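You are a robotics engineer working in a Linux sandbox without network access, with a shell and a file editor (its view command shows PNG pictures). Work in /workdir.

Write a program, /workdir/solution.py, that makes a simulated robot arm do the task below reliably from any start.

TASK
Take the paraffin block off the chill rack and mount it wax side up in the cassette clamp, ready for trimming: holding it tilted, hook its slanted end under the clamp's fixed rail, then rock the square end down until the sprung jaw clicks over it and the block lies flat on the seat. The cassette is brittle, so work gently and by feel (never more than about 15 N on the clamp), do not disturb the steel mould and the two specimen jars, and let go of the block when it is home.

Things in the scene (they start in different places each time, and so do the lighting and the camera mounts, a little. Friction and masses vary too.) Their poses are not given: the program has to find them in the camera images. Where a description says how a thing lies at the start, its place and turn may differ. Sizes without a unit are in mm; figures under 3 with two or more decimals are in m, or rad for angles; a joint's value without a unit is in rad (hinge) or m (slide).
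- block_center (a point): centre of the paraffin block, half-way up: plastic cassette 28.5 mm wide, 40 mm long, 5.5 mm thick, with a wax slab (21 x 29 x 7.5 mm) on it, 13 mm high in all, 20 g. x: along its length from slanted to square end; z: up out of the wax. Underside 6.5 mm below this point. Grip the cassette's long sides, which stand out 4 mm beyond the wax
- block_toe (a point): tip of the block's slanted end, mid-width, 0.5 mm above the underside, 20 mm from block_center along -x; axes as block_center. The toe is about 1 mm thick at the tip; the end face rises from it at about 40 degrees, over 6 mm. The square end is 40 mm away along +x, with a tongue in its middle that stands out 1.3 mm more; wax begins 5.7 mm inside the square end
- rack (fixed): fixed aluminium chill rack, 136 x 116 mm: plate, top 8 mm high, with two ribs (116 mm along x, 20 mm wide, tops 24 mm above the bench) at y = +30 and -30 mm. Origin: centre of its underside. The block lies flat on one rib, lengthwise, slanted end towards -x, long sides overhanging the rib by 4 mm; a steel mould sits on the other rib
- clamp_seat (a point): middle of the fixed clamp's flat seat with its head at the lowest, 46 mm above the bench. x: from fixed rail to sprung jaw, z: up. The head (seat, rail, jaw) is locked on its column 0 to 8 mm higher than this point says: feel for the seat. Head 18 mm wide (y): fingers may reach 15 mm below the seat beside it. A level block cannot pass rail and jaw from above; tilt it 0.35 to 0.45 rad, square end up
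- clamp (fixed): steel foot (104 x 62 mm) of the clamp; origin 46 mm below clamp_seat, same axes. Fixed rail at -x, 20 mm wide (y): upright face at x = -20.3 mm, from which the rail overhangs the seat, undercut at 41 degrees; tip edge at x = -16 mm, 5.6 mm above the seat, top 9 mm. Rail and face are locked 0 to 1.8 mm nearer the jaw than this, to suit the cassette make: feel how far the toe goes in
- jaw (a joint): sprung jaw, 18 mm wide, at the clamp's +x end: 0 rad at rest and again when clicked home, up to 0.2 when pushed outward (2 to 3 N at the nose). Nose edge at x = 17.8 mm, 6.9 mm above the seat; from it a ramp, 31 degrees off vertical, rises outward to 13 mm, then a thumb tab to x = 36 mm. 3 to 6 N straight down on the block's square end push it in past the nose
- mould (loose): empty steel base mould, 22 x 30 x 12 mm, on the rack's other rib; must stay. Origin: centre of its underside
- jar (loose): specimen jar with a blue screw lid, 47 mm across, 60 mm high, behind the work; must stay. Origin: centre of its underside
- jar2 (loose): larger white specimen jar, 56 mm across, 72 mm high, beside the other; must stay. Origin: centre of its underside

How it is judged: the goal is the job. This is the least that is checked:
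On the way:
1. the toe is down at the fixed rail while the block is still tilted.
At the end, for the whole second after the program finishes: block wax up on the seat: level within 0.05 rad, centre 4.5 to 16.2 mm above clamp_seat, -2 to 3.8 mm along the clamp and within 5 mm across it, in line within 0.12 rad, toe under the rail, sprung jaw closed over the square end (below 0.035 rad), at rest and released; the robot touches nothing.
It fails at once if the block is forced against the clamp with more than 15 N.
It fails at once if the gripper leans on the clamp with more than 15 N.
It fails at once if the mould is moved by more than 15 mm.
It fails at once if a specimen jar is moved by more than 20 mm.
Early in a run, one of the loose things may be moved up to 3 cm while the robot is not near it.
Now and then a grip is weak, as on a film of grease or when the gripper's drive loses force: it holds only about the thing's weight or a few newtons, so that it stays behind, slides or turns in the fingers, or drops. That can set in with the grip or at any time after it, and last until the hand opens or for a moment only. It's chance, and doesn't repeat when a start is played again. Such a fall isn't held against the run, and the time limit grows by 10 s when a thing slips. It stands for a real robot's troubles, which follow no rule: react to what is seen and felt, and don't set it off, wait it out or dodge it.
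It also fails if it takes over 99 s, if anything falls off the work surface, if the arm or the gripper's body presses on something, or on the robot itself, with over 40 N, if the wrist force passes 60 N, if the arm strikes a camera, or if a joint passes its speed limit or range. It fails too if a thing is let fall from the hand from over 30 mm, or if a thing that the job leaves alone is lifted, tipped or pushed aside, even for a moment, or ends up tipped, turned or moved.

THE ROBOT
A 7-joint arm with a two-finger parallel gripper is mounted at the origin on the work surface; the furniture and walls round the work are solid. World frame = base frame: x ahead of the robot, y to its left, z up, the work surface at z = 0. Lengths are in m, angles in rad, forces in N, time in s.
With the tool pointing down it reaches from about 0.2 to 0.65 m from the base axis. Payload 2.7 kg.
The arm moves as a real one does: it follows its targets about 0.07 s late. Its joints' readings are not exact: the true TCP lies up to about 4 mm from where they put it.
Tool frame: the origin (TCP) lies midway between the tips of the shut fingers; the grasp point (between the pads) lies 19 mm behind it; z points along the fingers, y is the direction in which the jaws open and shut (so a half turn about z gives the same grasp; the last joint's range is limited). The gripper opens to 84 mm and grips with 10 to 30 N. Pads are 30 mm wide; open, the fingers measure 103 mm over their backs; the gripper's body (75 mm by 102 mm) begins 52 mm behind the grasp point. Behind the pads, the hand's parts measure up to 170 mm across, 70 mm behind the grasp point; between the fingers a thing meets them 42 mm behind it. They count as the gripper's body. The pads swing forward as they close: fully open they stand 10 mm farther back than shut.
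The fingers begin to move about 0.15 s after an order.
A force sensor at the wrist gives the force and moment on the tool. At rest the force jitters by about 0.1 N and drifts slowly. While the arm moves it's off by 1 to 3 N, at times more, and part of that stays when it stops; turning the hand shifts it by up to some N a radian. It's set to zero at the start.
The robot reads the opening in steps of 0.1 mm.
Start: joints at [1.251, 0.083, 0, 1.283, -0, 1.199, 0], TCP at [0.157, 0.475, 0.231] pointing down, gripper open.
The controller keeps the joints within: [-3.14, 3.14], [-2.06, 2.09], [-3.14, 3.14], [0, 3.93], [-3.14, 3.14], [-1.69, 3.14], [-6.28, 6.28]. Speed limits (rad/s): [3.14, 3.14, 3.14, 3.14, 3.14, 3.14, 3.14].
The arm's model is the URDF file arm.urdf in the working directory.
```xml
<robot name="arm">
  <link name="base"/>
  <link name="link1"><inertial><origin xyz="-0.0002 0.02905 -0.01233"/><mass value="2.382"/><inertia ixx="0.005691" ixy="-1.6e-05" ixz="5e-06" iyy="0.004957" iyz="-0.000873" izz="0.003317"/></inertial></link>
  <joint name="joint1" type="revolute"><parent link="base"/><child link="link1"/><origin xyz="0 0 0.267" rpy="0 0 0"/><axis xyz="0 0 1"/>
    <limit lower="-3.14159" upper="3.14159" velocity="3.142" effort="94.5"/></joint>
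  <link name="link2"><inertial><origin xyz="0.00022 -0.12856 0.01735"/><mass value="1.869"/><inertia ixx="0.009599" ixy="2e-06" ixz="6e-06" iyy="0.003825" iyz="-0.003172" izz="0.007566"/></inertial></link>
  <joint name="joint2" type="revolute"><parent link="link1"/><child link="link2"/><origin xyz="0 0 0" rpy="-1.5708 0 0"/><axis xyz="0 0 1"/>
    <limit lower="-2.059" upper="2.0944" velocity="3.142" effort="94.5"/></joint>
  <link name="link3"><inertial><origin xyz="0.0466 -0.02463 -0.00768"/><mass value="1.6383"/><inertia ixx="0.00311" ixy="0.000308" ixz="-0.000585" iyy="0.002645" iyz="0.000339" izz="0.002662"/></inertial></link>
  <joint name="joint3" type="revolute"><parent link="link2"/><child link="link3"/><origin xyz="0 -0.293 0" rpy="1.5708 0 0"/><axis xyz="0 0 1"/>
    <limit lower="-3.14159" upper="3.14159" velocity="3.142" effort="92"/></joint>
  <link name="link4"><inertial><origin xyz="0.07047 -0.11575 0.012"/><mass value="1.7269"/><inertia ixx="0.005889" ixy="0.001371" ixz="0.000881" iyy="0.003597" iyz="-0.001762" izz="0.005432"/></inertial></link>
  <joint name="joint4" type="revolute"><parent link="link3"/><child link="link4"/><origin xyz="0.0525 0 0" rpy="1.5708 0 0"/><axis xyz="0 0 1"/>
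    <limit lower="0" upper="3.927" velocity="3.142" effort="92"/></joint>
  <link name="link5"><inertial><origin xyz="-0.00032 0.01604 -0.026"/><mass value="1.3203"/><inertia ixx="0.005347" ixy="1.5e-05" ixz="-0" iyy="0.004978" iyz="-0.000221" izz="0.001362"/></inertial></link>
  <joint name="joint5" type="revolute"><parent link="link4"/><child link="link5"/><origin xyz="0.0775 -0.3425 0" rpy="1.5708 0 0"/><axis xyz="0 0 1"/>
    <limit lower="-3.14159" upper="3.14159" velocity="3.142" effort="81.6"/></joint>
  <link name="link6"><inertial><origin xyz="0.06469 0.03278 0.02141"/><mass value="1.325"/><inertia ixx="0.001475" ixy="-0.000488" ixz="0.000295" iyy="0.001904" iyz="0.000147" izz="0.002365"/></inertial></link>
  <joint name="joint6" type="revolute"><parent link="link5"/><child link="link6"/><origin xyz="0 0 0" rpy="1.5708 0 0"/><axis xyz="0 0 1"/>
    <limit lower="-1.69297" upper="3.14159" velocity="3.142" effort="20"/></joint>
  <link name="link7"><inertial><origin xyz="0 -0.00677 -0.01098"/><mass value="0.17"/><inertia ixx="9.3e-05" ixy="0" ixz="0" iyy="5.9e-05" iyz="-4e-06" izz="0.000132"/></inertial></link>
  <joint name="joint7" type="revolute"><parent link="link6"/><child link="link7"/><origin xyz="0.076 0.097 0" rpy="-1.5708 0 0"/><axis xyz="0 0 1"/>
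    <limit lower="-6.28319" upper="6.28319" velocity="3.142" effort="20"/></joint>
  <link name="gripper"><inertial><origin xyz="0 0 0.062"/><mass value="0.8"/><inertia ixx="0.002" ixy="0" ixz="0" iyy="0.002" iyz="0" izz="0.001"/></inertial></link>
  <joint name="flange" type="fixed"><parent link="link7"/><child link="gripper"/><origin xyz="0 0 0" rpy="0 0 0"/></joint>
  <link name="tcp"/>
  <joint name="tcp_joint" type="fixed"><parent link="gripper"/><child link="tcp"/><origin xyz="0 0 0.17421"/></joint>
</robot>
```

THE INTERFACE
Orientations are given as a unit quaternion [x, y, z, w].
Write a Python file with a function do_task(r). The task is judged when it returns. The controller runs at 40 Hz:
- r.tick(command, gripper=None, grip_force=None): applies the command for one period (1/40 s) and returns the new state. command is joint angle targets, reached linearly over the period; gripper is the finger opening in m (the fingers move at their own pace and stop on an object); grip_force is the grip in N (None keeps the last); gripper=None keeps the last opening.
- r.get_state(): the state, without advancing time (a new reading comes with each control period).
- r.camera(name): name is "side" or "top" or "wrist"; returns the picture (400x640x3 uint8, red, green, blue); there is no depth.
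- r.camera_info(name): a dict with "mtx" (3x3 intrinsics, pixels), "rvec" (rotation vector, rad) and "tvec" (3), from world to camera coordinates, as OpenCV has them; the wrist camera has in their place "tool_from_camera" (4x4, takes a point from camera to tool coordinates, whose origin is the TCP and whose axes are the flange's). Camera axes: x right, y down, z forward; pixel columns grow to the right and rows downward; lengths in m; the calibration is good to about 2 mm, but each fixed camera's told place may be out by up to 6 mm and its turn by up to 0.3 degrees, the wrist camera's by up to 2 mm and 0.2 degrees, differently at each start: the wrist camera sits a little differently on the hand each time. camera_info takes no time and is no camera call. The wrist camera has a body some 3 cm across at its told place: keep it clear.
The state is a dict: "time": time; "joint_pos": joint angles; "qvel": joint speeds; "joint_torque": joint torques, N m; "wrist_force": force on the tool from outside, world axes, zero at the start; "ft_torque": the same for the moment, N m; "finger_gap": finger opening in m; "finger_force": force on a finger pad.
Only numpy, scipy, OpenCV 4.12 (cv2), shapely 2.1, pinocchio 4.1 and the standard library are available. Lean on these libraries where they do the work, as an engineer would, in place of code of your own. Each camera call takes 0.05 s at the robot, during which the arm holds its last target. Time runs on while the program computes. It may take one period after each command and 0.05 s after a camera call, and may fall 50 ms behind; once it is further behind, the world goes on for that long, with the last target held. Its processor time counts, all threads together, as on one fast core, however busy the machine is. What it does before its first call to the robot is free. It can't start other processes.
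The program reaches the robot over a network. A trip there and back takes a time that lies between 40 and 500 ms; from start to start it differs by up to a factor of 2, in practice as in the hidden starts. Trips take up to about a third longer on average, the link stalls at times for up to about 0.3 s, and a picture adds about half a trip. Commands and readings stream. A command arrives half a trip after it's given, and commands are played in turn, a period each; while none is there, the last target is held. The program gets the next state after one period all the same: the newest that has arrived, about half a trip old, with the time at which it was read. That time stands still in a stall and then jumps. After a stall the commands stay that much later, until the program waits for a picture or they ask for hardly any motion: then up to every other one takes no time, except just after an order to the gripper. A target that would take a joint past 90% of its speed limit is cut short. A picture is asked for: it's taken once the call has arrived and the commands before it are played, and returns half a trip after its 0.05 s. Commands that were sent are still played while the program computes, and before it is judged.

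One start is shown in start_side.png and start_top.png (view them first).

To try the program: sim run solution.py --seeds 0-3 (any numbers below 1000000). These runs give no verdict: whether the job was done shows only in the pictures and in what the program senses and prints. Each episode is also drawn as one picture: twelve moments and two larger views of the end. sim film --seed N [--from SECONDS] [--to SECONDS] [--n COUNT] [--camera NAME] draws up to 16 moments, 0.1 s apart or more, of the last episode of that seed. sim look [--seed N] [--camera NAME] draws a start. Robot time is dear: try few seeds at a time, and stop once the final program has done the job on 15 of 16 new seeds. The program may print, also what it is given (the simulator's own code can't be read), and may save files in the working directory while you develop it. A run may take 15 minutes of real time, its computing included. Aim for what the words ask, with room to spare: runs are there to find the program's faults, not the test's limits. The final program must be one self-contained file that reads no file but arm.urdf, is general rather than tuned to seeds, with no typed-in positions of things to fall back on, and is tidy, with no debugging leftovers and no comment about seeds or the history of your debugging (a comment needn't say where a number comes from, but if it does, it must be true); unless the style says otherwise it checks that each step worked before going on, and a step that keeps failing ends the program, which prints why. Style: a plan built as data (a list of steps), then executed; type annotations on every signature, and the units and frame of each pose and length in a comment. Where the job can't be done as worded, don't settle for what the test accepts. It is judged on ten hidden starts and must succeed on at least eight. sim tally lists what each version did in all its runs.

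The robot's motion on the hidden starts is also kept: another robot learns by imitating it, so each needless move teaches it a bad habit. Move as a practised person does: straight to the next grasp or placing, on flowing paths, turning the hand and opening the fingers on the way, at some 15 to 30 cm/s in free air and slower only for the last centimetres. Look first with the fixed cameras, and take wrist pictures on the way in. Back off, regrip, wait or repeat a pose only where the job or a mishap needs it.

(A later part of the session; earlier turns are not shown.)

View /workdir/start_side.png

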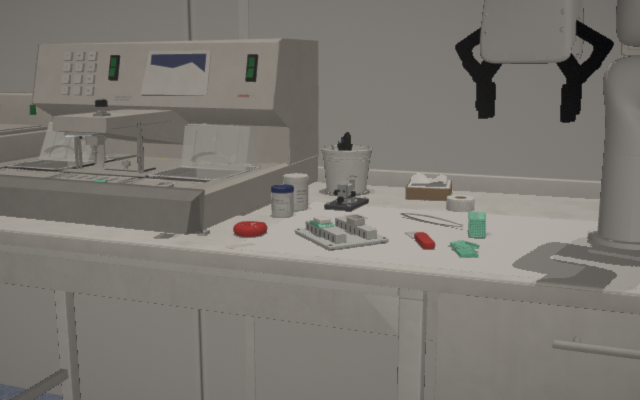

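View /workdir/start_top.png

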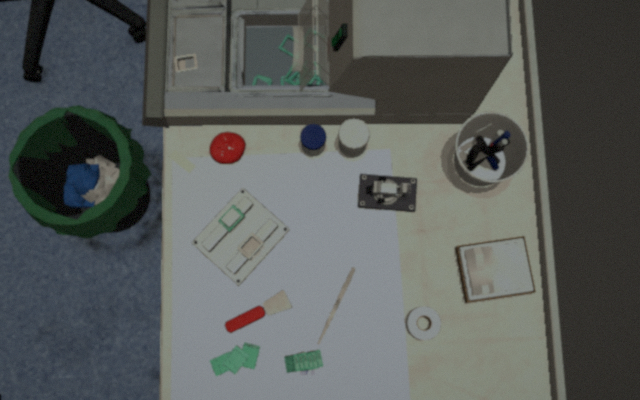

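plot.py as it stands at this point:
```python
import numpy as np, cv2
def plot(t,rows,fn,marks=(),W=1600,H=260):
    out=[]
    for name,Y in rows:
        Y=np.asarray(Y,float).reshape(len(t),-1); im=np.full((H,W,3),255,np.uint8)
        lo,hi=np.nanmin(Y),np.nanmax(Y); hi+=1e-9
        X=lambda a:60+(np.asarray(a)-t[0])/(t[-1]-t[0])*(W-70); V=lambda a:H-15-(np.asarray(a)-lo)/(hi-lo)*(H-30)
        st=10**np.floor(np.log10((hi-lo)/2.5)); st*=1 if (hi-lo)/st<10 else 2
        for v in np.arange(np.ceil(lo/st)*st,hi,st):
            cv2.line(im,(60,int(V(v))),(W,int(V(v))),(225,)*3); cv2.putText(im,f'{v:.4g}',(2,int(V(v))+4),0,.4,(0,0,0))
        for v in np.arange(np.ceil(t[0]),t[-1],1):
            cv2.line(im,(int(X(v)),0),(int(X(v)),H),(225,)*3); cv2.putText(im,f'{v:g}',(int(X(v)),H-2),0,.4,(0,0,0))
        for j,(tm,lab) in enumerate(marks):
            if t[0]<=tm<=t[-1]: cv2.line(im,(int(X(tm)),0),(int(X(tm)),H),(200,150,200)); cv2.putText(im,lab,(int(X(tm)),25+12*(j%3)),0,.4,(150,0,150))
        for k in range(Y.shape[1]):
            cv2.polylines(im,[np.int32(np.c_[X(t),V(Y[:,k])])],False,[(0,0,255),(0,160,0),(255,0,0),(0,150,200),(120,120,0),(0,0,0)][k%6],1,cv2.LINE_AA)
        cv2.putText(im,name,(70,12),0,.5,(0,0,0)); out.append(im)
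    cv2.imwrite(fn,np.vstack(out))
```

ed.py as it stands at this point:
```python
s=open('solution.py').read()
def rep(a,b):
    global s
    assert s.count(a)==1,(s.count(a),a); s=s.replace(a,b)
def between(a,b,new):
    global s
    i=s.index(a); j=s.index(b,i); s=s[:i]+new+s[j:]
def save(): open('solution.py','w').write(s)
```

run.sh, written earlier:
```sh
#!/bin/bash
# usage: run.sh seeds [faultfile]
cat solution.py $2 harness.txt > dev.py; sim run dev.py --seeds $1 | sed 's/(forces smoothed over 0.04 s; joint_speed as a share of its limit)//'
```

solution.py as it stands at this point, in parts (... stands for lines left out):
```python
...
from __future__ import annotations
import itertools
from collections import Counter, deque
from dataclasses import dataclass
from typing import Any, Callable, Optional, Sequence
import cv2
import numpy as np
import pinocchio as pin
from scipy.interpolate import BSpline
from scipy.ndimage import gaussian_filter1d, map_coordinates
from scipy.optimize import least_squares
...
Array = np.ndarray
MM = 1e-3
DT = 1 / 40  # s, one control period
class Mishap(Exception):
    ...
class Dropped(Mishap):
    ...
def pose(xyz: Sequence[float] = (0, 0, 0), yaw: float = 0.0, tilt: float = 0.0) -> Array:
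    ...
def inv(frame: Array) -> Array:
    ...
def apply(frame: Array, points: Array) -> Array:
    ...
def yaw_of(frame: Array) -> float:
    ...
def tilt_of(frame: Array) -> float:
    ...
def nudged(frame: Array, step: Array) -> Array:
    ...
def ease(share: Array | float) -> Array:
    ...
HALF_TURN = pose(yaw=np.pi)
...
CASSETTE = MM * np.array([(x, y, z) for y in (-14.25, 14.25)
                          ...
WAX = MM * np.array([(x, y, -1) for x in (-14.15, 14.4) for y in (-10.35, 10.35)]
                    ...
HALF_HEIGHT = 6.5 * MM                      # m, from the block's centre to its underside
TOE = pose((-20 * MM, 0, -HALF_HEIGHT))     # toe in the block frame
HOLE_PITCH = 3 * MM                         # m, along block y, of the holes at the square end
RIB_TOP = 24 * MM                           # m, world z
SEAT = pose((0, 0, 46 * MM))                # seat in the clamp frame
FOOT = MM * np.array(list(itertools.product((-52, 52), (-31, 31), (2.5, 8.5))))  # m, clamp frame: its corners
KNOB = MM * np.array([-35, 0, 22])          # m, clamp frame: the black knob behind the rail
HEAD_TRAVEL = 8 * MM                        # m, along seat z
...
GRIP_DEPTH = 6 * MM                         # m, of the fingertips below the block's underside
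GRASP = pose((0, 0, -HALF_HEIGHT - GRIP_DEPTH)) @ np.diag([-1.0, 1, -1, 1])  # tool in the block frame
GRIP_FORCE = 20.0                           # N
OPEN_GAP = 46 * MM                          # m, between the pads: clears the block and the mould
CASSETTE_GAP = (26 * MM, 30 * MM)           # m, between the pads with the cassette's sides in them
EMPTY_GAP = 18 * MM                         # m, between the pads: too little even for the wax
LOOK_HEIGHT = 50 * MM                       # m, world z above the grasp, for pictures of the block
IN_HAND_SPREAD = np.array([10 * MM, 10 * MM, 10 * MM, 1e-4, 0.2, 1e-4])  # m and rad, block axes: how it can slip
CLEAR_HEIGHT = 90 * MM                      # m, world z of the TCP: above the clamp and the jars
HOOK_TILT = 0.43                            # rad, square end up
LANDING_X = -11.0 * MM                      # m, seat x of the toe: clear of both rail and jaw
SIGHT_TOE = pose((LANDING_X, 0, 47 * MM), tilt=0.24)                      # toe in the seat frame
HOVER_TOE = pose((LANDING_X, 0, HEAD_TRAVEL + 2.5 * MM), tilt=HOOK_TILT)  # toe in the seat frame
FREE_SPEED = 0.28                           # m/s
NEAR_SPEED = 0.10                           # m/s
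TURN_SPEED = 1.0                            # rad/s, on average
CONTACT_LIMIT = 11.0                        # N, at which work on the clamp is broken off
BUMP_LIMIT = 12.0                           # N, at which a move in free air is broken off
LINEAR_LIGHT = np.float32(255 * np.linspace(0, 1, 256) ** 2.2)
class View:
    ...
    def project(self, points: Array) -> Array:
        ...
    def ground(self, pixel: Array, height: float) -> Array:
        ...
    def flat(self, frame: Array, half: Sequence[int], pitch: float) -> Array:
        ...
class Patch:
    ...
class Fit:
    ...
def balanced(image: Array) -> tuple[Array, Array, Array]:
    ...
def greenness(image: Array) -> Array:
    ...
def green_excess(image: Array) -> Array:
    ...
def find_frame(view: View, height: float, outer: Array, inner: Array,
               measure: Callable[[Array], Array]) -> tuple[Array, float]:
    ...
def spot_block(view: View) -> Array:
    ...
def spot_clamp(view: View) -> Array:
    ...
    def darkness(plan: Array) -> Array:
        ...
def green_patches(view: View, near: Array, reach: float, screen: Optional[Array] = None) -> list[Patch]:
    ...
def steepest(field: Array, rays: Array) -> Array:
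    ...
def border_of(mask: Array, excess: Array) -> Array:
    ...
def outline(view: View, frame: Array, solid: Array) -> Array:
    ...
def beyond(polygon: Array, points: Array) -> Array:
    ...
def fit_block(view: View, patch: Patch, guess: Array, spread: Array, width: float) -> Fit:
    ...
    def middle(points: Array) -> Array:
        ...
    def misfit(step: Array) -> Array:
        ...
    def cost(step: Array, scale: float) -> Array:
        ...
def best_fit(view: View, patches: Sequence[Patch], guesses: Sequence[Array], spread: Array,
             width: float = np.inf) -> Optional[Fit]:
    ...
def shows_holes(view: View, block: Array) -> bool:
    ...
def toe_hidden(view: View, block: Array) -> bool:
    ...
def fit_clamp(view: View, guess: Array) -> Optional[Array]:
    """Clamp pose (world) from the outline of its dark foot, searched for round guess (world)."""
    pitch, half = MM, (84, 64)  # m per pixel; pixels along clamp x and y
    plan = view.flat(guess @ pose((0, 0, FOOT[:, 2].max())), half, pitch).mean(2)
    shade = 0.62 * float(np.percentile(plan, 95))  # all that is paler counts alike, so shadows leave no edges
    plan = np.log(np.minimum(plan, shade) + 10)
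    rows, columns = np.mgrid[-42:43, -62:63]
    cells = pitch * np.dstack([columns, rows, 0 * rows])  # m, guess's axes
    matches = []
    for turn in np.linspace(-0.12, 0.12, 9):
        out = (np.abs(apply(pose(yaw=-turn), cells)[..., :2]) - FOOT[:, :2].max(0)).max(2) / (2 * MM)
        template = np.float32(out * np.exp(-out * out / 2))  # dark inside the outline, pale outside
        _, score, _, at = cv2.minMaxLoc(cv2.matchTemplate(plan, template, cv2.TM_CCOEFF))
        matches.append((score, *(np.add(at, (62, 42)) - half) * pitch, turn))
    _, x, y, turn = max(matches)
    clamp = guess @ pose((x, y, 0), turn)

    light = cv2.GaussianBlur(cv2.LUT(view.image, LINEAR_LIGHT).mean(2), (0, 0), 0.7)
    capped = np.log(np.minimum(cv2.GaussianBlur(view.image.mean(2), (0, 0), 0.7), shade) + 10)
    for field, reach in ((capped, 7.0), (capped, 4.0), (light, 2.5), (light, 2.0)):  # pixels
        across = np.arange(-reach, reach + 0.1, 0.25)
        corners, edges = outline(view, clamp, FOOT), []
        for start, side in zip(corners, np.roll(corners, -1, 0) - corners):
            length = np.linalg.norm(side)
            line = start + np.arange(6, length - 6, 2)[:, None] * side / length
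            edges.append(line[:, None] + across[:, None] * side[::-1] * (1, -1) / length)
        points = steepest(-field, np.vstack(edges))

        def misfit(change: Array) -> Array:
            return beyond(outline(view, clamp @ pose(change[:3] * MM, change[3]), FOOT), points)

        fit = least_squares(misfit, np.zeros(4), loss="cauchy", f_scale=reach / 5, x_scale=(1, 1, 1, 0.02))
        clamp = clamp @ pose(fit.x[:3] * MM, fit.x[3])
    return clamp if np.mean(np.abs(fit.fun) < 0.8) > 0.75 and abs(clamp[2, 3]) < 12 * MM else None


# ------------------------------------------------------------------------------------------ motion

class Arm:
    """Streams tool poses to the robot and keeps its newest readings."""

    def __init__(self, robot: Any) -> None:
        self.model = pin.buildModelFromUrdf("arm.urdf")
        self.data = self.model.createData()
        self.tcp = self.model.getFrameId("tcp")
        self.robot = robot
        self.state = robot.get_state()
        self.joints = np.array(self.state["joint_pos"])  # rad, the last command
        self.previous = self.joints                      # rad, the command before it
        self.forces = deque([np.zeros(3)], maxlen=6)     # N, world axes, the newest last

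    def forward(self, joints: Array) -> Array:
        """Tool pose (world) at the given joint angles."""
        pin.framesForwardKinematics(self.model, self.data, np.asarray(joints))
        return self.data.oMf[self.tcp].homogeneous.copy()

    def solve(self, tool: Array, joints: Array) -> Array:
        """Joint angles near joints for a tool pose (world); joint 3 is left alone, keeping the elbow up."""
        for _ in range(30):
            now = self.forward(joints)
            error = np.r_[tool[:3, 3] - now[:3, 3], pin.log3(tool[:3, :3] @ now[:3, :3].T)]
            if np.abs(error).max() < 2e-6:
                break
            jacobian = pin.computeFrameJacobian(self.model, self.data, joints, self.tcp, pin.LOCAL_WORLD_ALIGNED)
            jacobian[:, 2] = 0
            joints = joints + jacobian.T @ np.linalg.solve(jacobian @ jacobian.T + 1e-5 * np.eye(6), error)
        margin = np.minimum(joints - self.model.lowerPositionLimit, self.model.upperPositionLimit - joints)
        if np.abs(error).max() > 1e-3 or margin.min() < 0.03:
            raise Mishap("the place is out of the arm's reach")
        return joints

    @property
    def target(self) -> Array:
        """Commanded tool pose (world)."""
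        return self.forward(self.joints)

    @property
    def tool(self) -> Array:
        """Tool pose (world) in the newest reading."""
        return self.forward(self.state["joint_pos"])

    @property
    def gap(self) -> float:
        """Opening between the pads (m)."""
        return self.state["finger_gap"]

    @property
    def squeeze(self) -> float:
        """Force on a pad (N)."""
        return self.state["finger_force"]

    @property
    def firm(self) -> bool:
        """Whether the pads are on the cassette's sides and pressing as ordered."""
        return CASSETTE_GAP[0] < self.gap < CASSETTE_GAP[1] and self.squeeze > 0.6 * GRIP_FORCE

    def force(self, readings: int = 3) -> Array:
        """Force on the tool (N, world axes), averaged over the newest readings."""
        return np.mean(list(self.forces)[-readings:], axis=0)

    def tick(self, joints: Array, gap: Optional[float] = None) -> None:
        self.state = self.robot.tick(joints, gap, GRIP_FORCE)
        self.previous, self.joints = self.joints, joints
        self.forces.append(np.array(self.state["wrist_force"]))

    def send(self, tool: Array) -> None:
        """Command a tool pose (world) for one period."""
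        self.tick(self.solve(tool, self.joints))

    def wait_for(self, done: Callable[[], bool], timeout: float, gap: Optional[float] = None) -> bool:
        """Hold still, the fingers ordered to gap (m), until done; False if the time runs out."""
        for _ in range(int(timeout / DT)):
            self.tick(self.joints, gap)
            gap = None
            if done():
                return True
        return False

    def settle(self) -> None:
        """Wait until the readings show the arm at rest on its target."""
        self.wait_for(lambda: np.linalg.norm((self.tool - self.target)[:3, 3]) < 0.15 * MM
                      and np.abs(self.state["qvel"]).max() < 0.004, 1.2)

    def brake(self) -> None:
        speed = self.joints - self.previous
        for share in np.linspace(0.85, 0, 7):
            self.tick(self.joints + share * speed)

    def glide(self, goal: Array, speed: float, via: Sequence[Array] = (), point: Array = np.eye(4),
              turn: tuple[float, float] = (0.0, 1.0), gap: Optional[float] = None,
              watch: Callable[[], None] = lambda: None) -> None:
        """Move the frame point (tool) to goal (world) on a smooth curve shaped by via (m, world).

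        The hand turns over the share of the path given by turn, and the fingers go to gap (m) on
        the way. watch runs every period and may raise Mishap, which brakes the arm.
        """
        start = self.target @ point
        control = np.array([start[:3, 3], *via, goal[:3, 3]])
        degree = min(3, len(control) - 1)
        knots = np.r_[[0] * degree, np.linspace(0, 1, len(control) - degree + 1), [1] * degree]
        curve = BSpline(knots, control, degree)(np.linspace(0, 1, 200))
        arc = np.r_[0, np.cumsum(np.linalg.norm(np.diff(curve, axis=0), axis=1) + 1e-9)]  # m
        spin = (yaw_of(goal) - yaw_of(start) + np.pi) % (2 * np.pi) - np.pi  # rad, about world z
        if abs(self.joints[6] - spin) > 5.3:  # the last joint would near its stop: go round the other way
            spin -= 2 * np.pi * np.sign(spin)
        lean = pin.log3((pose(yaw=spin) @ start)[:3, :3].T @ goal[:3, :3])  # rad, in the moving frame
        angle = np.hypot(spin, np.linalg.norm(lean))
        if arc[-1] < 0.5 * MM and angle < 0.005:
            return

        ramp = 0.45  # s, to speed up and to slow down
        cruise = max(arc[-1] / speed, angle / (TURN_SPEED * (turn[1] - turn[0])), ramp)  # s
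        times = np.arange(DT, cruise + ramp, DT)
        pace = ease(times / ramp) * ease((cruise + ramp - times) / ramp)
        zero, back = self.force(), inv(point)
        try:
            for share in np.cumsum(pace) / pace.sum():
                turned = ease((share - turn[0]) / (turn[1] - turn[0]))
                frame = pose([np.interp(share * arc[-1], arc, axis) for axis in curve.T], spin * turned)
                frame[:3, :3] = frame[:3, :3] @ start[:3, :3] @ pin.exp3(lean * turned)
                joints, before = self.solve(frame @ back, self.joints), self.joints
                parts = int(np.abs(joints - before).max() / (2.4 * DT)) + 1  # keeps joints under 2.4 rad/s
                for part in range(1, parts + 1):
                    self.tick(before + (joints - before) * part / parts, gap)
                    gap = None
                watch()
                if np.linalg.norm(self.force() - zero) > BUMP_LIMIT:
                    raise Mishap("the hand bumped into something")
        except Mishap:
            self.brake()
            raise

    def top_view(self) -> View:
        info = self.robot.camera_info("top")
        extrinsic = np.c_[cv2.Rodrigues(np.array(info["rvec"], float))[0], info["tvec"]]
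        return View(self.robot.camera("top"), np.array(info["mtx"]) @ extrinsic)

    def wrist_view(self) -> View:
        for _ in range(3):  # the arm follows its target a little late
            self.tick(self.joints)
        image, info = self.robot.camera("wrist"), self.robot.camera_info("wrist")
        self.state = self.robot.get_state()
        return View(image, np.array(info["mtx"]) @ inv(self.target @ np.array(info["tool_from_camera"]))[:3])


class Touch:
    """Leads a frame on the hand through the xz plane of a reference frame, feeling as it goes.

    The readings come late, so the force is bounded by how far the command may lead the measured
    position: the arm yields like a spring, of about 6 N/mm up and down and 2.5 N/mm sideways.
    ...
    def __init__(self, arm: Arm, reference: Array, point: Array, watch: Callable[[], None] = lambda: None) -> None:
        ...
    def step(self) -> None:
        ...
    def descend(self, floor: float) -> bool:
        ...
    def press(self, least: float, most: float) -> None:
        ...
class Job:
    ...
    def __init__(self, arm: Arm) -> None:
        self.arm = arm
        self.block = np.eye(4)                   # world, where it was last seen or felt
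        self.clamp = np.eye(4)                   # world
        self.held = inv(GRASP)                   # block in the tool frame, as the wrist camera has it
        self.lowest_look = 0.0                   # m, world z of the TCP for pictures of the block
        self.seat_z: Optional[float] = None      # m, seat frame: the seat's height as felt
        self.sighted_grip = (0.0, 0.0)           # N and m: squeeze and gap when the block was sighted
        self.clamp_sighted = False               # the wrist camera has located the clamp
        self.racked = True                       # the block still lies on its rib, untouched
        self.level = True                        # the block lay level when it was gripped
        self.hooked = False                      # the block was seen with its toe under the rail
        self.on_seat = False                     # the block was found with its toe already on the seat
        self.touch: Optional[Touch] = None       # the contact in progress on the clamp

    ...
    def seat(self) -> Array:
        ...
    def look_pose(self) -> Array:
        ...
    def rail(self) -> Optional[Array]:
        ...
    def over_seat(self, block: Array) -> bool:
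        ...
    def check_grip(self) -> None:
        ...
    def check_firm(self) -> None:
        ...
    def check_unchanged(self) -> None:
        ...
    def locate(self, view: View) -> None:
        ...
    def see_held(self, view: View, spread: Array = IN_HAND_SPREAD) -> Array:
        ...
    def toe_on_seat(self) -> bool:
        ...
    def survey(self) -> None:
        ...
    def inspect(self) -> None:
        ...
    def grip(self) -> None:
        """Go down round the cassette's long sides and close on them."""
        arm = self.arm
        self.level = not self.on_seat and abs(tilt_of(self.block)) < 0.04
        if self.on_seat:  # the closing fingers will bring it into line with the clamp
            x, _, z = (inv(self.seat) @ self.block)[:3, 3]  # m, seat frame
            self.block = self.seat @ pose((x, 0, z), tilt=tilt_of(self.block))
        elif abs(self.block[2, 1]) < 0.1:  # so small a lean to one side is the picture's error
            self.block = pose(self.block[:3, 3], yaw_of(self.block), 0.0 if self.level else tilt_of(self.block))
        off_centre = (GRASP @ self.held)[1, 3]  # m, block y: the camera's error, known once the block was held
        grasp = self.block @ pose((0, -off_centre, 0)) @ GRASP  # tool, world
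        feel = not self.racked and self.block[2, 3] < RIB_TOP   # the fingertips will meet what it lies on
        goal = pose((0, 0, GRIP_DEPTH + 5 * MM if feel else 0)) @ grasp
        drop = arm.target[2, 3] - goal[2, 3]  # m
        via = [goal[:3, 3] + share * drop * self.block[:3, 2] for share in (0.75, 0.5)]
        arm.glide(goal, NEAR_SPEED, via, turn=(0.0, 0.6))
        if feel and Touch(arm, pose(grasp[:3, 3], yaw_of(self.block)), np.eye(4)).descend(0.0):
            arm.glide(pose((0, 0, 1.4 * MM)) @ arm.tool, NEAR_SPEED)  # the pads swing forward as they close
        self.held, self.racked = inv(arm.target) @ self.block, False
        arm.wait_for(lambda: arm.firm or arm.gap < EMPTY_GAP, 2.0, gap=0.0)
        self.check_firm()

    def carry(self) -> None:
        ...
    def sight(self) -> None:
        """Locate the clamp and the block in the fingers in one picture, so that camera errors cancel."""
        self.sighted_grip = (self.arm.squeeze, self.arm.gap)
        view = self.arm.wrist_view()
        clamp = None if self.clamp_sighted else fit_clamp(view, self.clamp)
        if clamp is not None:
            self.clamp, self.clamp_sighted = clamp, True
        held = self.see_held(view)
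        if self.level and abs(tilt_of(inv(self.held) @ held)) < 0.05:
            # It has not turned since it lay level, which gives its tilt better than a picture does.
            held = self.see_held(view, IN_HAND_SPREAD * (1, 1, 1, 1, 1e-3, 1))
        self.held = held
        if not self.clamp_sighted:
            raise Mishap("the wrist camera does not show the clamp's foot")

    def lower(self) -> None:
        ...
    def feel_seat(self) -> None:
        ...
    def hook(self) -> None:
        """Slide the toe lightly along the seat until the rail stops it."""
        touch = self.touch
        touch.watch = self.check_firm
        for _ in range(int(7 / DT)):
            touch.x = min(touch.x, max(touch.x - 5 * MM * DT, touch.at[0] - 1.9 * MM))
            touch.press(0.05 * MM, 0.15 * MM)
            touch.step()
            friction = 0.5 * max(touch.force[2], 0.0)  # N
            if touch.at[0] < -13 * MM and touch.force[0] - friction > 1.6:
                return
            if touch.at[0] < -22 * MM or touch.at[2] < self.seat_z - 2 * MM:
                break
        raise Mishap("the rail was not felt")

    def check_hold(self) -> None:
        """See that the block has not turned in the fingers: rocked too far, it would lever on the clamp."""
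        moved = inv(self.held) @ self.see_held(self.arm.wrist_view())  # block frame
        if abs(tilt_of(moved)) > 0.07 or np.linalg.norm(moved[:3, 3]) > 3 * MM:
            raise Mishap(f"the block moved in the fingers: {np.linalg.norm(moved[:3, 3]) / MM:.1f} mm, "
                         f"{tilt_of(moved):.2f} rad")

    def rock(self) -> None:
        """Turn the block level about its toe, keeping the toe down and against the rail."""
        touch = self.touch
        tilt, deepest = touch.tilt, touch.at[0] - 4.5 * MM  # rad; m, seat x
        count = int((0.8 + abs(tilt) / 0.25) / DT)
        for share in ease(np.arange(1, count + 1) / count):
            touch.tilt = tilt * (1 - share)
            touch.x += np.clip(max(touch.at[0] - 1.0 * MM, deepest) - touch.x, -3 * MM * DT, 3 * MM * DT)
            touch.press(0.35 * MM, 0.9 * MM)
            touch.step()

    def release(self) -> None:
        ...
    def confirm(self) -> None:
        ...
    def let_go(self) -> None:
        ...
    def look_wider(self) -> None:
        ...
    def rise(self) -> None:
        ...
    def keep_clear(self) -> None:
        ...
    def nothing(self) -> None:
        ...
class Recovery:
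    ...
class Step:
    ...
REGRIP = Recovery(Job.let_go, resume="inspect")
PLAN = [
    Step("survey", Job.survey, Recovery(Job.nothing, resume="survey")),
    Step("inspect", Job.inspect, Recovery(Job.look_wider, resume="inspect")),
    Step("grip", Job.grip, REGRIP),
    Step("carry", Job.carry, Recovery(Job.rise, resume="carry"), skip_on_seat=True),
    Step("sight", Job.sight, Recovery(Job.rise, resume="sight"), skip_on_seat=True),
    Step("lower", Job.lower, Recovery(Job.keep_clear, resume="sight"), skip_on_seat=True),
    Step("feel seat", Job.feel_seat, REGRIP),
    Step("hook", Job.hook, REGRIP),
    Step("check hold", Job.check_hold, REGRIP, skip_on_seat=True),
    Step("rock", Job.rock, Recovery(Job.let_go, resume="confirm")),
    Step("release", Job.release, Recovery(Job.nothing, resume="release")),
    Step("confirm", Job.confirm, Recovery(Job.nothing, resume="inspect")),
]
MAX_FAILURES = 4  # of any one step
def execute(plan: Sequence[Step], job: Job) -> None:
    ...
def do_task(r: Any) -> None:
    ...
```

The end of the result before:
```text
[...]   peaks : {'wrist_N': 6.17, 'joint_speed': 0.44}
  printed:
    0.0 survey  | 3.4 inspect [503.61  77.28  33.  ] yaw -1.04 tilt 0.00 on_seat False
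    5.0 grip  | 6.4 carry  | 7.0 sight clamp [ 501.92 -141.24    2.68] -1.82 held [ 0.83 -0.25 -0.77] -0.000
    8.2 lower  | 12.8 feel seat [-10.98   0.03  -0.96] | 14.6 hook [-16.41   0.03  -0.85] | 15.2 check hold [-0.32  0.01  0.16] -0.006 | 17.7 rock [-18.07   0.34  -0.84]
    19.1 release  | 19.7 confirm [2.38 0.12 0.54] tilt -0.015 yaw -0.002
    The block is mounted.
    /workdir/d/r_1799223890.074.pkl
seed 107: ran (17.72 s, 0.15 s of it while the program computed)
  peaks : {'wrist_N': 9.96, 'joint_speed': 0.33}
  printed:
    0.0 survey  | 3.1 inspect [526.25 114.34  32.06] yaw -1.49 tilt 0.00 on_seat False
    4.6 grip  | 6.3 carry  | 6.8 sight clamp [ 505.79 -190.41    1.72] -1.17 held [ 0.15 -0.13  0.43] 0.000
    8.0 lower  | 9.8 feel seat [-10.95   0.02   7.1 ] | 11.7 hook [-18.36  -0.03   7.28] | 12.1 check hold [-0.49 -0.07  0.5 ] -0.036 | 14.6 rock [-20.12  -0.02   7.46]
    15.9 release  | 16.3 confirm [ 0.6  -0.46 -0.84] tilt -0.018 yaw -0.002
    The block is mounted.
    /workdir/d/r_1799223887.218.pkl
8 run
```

```bash
cd /workdir; cat > tr2.py <<'E'
from solution import *
from plot import plot
import pickle,sys
M=pin.buildModelFromUrdf('arm.urdf'); Dd=M.createData(); F=M.getFrameId('tcp')
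def fk(q): pin.framesForwardKinematics(M,Dd,np.asarray(q)); return Dd.oMf[F].homogeneous.copy()
out=[]
for f in sys.argv[1:]:
    D=pickle.load(open(f,'rb')); mk=D['marks']; i0=[i for i,s in mk if s=='sight'][0]-10; L=D['log'][i0:i0+380]; S=D['seat']; R=S[:3,:3]
    H=[V for V in D['views'] if V['step']=='check hold'][0]['held']; toe=lambda q:1e3*(inv(S)@fk(q)@H@TOE)[:3,3]
    a=np.array([toe(q) for q,s in L]); b=np.array([toe(s['joint_pos']) for q,s in L]); t=np.arange(len(L))/40
    plot(t,[('F',[R.T@s['wrist_force'] for q,s in L]),('z, -x',np.clip(np.c_[a[:,2],b[:,2],-a[:,0]-10,-b[:,0]-10],-2,14)),('ff/gap',[(s['finger_force'],min(30,1e3*s['finger_gap'])) for q,s in L])],'m.png',[((i-i0)/40,s) for i,s in mk],H=210); out.append(cv2.imread('m.png'))
cv2.imwrite('m.png',np.vstack(out))
E
python3 tr2.py d/r_1799223901.589.pkl d/r_1799223887.218.pkl
```

View /workdir/m.png

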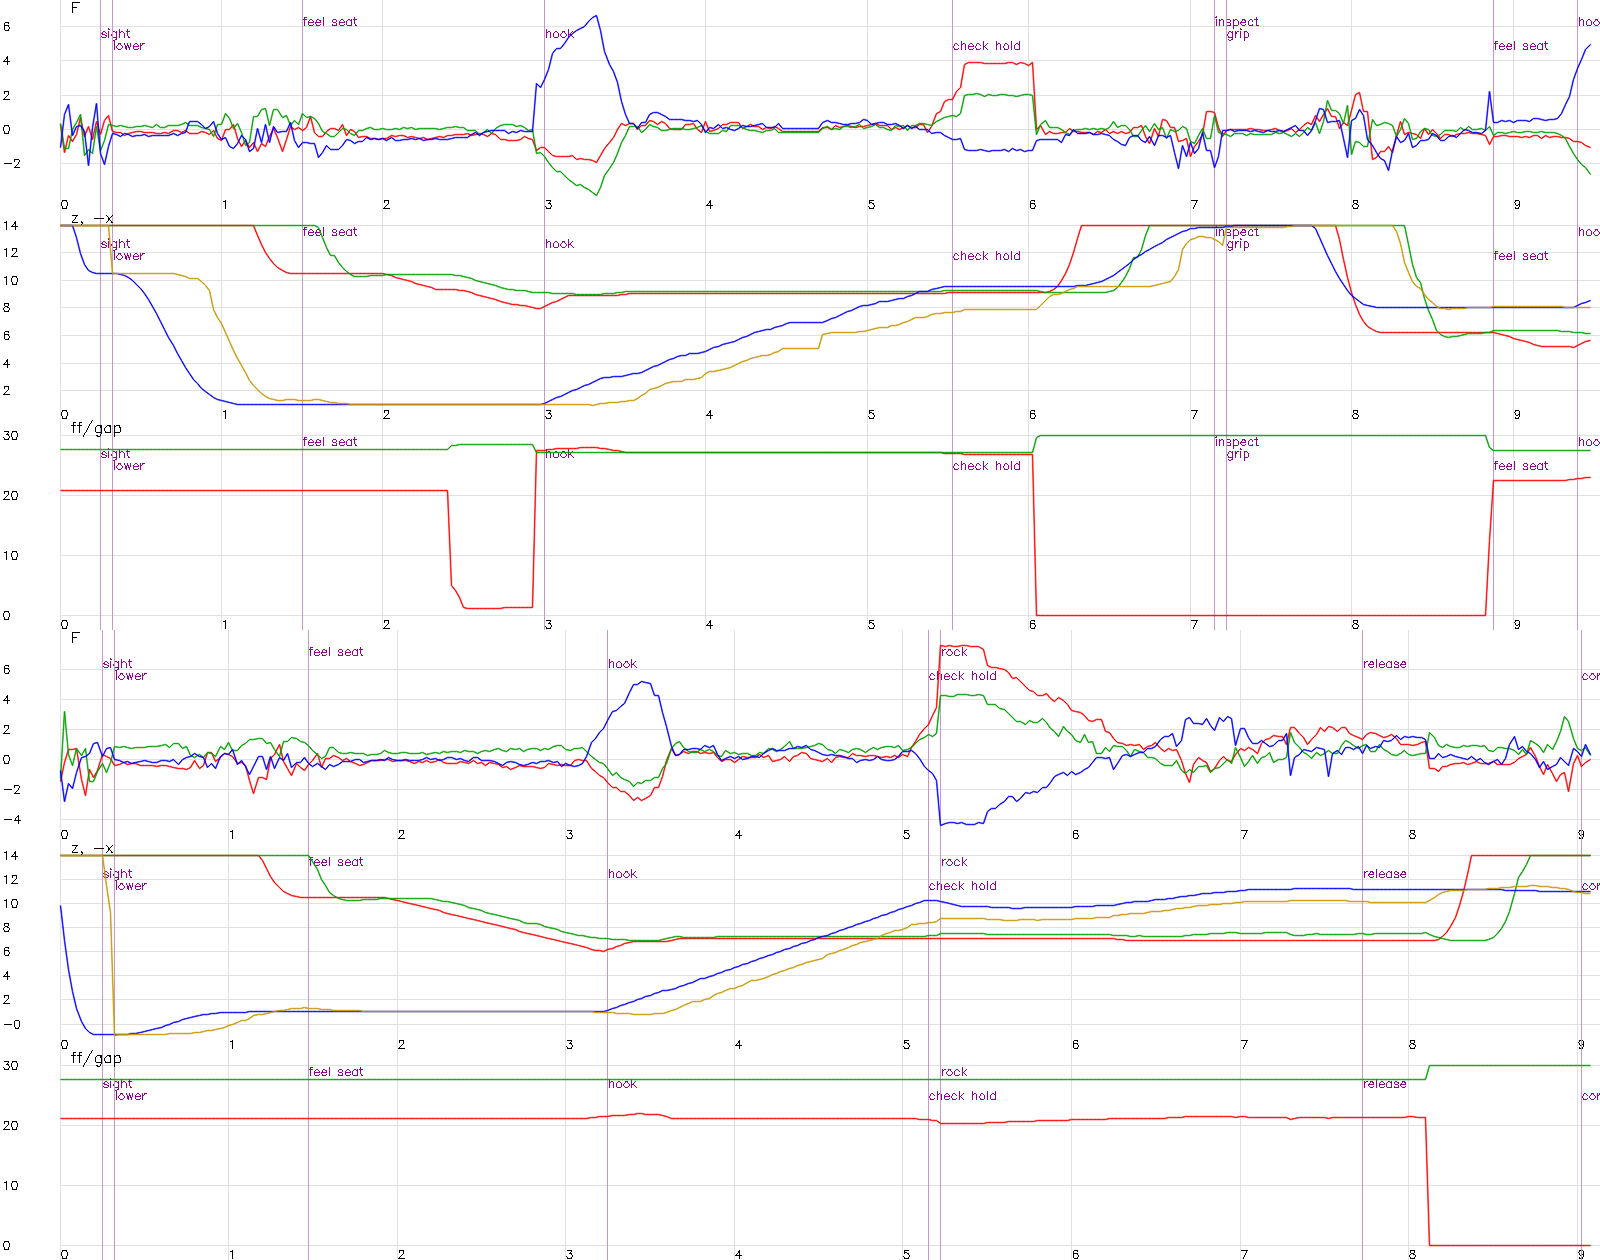

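```bash
cd /workdir; python3 - <<'E'
import pickle,numpy as np
from plot import plot
D=pickle.load(open('d/r_1799223901.589.pkl','rb')); mk=D['marks']; R=D['seat'][:3,:3]
i0=[i for i,s in mk if s=='grip'][1]; L=D['log'][i0:]; t=np.arange(len(L))/40
plot(t,[('F',[R.T@s['wrist_force'] for q,s in L]),('M',[R.T@s['ft_torque'] for q,s in L]),('dt',np.diff([s['time'] for q,s in D['log'][i0-1:]]))],'m.png',[((i-i0)/40,s) for i,s in mk],H=250)
F=np.array([np.linalg.norm(s['wrist_force']) for q,s in D['log']]); print(F.max(),F.argmax()-i0,mk)
E
```

View /workdir/m.png

```text
11.700375099552325 202 [(0, 'survey'), (0, 'inspect'), (84, 'grip'), (145, 'carry'), (214, 'sight'), (217, 'lower'), (264, 'feel seat'), (324, 'hook'), (425, 'check hold'), (490, 'inspect'), (493, 'grip'), (559, 'feel seat'), (580, 'hook'), (603, 'rock'), (682, 'release'), (739, 'confirm')]
```

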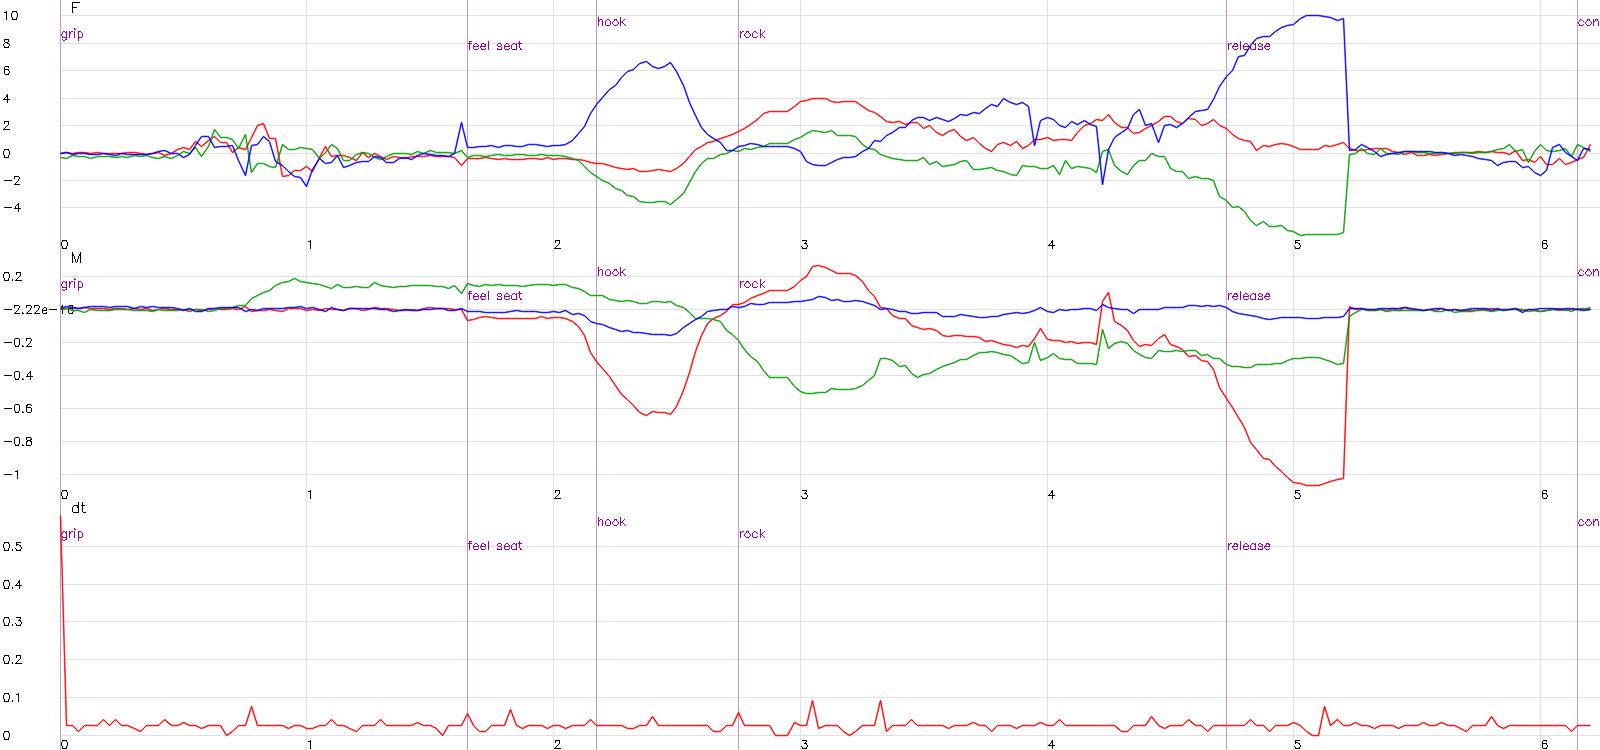

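```bash
cd /workdir; python3 - <<'E'
from solution import *
import pickle,glob
M=pin.buildModelFromUrdf('arm.urdf'); Dd=M.createData(); F=M.getFrameId('tcp')
def fk(q): pin.framesForwardKinematics(M,Dd,np.asarray(q)); return Dd.oMf[F].homogeneous.copy()
for n,f in enumerate(sorted(glob.glob('d/r_*'))):
    D=pickle.load(open(f,'rb')); mk=D['marks']; R=D['seat'][:3,:3]
    for k,(i,s) in enumerate(mk):
        if s!='rock' or k+2>=len(mk) or mk[k+1][1]!='release': continue
        re=mk[k-3][1]=='grip'
        L=D['log'][i:mk[k+2][0]]; e=mk[k+1][0]-i; T0=fk(L[e-1][0])
        L=[l for l in L if l[1]['finger_force']>10]
        if len(L)<50 or (re and n<16): continue
        tl=np.array([-pin.log3(R.T@fk(s['joint_pos'])[:3,:3]@T0[:3,:3].T@R)[1] for q,s in L]); Fz=np.array([s['wrist_force'][2] for q,s in L])
        d=Fz[2:]-Fz[:-2]; ev=[(round(float(tl[j+1]),3),round(float(d[j]),1)) for j in range(1,len(d)-1) if d[j]<-1.4 and d[j]<=d[j-1] and d[j]<d[j+1] and tl[j]<.22]
        print(n,'REGRIP' if re else '      ',f'start {tl[0]:.2f} max before {Fz[(tl>.06)&(tl<.28)].max():.1f} end {Fz[-6:-2].mean():.1f} at {tl[-3]:.3f}',ev)
E
```

```text
0        start 0.43 max before 3.2 end 0.9 at 0.001 [(0.156, -2.5), (0.084, -3.8), (0.016, -1.8)]
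1        start 0.43 max before 3.3 end 0.7 at 0.001 [(0.157, -2.9), (0.088, -4.0), (0.018, -1.6)]
2        start 0.43 max before 2.6 end 2.1 at 0.000 [(0.166, -2.0), (0.091, -3.8), (0.045, -1.4)]
3        start 0.43 max before 3.7 end -0.4 at 0.001 [(0.156, -3.9), (0.085, -2.5)]
4        start 0.43 max before 2.7 end 1.4 at 0.001 [(0.162, -1.8), (0.093, -3.7)]
5        start 0.43 max before 2.8 end 2.8 at 0.001 [(0.098, -2.7)]
6        start 0.43 max before 3.8 end 3.3 at 0.000 [(0.132, -3.0), (0.064, -2.8)]
7        start 0.43 max before 2.4 end 0.4 at 0.001 [(0.151, -1.4), (0.089, -4.8)]
8        start 0.43 max before 3.2 end 1.7 at 0.000 [(0.153, -1.6), (0.087, -4.0), (0.056, -1.4)]
9        start 0.43 max before 3.3 end 2.1 at 0.000 [(0.093, -4.2)]
10        start 0.43 max before 3.7 end 1.8 at 0.001 [(0.164, -2.8), (0.093, -4.0)]
11        start 0.43 max before 3.5 end 2.3 at 0.001 [(0.158, -3.4), (0.088, -3.1)]
16 REGRIP start 0.29 max before 4.4 end 3.0 at 0.073 [(0.134, -4.0)]
18 REGRIP start 0.29 max before 2.4 end 7.5 at 0.001 [(0.193, -1.4), (0.133, -3.4)]
19        start 0.43 max before 3.0 end -0.3 at 0.001 [(0.206, -1.6), (0.147, -3.9), (0.079, -3.9), (0.025, -1.6)]
20 REGRIP start 0.28 max before 2.3 end 5.6 at 0.001 [(0.199, -1.5), (0.124, -2.9), (0.086, -1.5)]
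22        start 0.43 max before 3.4 end 0.2 at 0.001 [(0.147, -4.3), (0.079, -5.4)]
23        start 0.43 max before 3.7 end 2.9 at 0.001 [(0.163, -3.1), (0.093, -5.7)]
24        start 0.43 max before 1.8 end 0.9 at 0.001 []
25        start 0.43 max before 3.0 end 2.0 at 0.001 [(0.095, -4.1)]
26        start 0.43 max before 3.3 end 0.8 at 0.001 [(0.087, -3.5)]
27        start 0.43 max before 3.4 end 2.8 at 0.000 [(0.109, -1.7)]
28        start 0.43 max before 2.9 end 1.5 at 0.002 [(0.166, -2.0), (0.094, -2.3), (0.05, -1.9)]
29        start 0.43 max before 4.2 end 3.1 at 0.000 [(0.159, -4.0), (0.093, -6.2), (0.045, -1.8)]
30 REGRIP start 0.30 max before 4.0 end 10.0 at 0.001 [(0.201, -3.2), (0.134, -4.4)]
```

```bash
cd /workdir; python3 - <<'E'
from ed import *
rep('''        self.sighted_grip = (0.0, 0.0) ''','''        self.flat_at = 0.0                       # rad: the commanded tilt at which the block will lie flat
        self.sighted_grip = (0.0, 0.0) ''')
rep('''            self.block = self.seat @ pose((x, 0, z), tilt=tilt_of(self.block))
''','''            self.block = self.seat @ pose((x, 0, z), tilt=tilt_of(self.block))
            self.flat_at = tilt_of(self.block) / 7  # pictures overstate its tilt there by about this much
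''')
rep('''                         f"{tilt_of(moved):.2f} rad")
''','''                         f"{tilt_of(moved):.2f} rad")
        self.flat_at = max(-tilt_of(moved) - 0.015, 0.0)  # less than 0.015 rad is the picture's noise
''')
rep("touch.tilt = tilt * (1 - share)","touch.tilt = tilt + share * (self.flat_at - tilt)")
rep("touch.at[0] - 1.9 * MM","touch.at[0] - 1.45 * MM")
rep("for _ in range(int(7 / DT)):","for _ in range(int(9 / DT)):")
rep("max(touch.at[0] - 1.0 * MM, deepest)","max(touch.at[0] - 0.9 * MM, deepest)")
rep("inv(self.held) @ held)) < 0.05","inv(self.held) @ held)) < 0.035")
rep("about 6 N/mm up and down and 2.5 N/mm sideways","about 6 N/mm up and down and 2 to 5 N/mm sideways")
save()
E
python3 - <<'E'
from solution import *
import pickle,glob,types
o=[]
for n,f in enumerate(sorted(glob.glob('d/r_*'))):
    V=pickle.load(open(f,'rb'))['views'][2]
    if V['step']!='sight' or n==21: continue
    j=Job(types.SimpleNamespace(target=V['tool'],tool=V['tool'],gap=.0276)); j.held=V['held']
    o.append(round(tilt_of(inv(j.held)@j.see_held(View(V['image'],V['matrix']))),3))
print(o)
E
t(){ (cat fault.txt; echo "FAULT=make_fault($2)") > f.txt; echo "== $2"; ./run.sh $1 f.txt | grep -v drawn; }
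t 107 "'rock',0.5,0.0292"; t 108 "'feel seat',0.7,0.0295,0.6";  t 109 "'carry',0.35,0.0297,0.3"
```

```text
[-0.023, -0.008, -0.019, -0.013, -0.014, -0.019, -0.007, -0.014, -0.025, -0.013, -0.016, -0.009, -0.001, -0.016, -0.051, -0.019, -0.021, -0.026, -0.002, -0.002, -0.018, -0.005, -0.016, -0.011, -0.0, -0.022, -0.015, 0.004]
== 'rock',0.5,0.0292
seed 107: ran (23.68 s, 0.06 s of it while the program computed)
  peaks : {'wrist_N': 8.04, 'joint_speed': 0.71}
  printed:
    0.0 survey  | 3.1 inspect [526.25 114.35  32.07] yaw -1.49 tilt -0.00 on_seat False
    4.6 grip  | 6.3 carry  | 6.8 sight clamp [ 505.85 -190.44    1.7 ] -1.17 held [ 0.14 -0.12  0.45] 0.000
    8.0 lower  | 9.7 feel seat [-10.96   0.01   7.13] | 11.9 hook [-18.42  -0.02   7.3 ] | 12.3 check hold [-0.57 -0.08  0.72] -0.043 | [FAULT rock+0.5] 13.2 s, rock: the grip is not firm: 10 N at 28.1 mm
    15.0 s, confirm: the block is not home: tilted 0.29 rad
    16.3 inspect [ 504.76 -189.59   65.48] yaw -1.18 tilt 0.29 on_seat True
    17.8 grip  | 18.2 feel seat [-18.52   0.12   5.8 ] | 18.6 hook [-18.91   0.13   5.94] | 20.5 rock [-19.63  -0.07   5.97]
    21.9 release  | 22.3 confirm [ 0.73 -0.53  0.53] tilt -0.022 yaw -0.002
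    The block is mounted.
    /workdir/d/r_1799224083.128.pkl
1 run
== 'feel seat',0.7,0.0295,0.6
seed 108: ran (16.91 s, 0.09 s of it while the program computed)
  peaks : {'wrist_N': 7.28, 'joint_speed': 0.44}
  printed:
    0.0 survey  | 2.6 inspect [418.08 151.57  31.5 ] yaw -1.09 tilt 0.00 on_seat False
    4.0 grip  | 5.9 carry  | 6.3 sight clamp [ 483.15 -184.68    2.13] -1.23 held [ 0.54 -0.69 -0.55] -0.000
    7.5 lower  | [FAULT feel seat+0.7] 9.2 feel seat [-10.98   0.08   7.  ] | 10.9 hook [-16.37  -0.02   7.15] | 11.3 check hold [-0.9  -0.01 -1.58] -0.062 | 13.8 rock [-17.79  -0.22   6.69]
    15.1 release  | 15.5 confirm [ 0.7  -0.78 -0.46] tilt -0.051 yaw -0.002
    The block is mounted.
    /workdir/d/r_1799224128.382.pkl
1 run
== 'carry',0.35,0.0297,0.3
seed 109: ran (13.62 s, 0.81 s of it while the program computed)
  peaks : {'wrist_N': 2.82, 'joint_speed': 0.38}
  printed:
    0.0 survey  | 3.0 inspect [445.37 134.26  32.06] yaw -1.20 tilt 0.00 on_seat False
    4.5 grip  | [FAULT carry+0.35] 5.9 s, carry: the block slipped out of the fingers
    7.3 s, inspect: the wrist camera does not show the block lying wax up
    9.0 s, inspect: the wrist camera does not show the block lying wax up
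    10.4 s, inspect: the wrist camera does not show the block lying wax up
    12.0 s, inspect: the wrist camera does not show the block lying wax up
    Stopped: 'inspect' keeps failing: the wrist camera does not show the block lying wax up
    /workdir/d/r_1799224164.879.pkl
1 run
```

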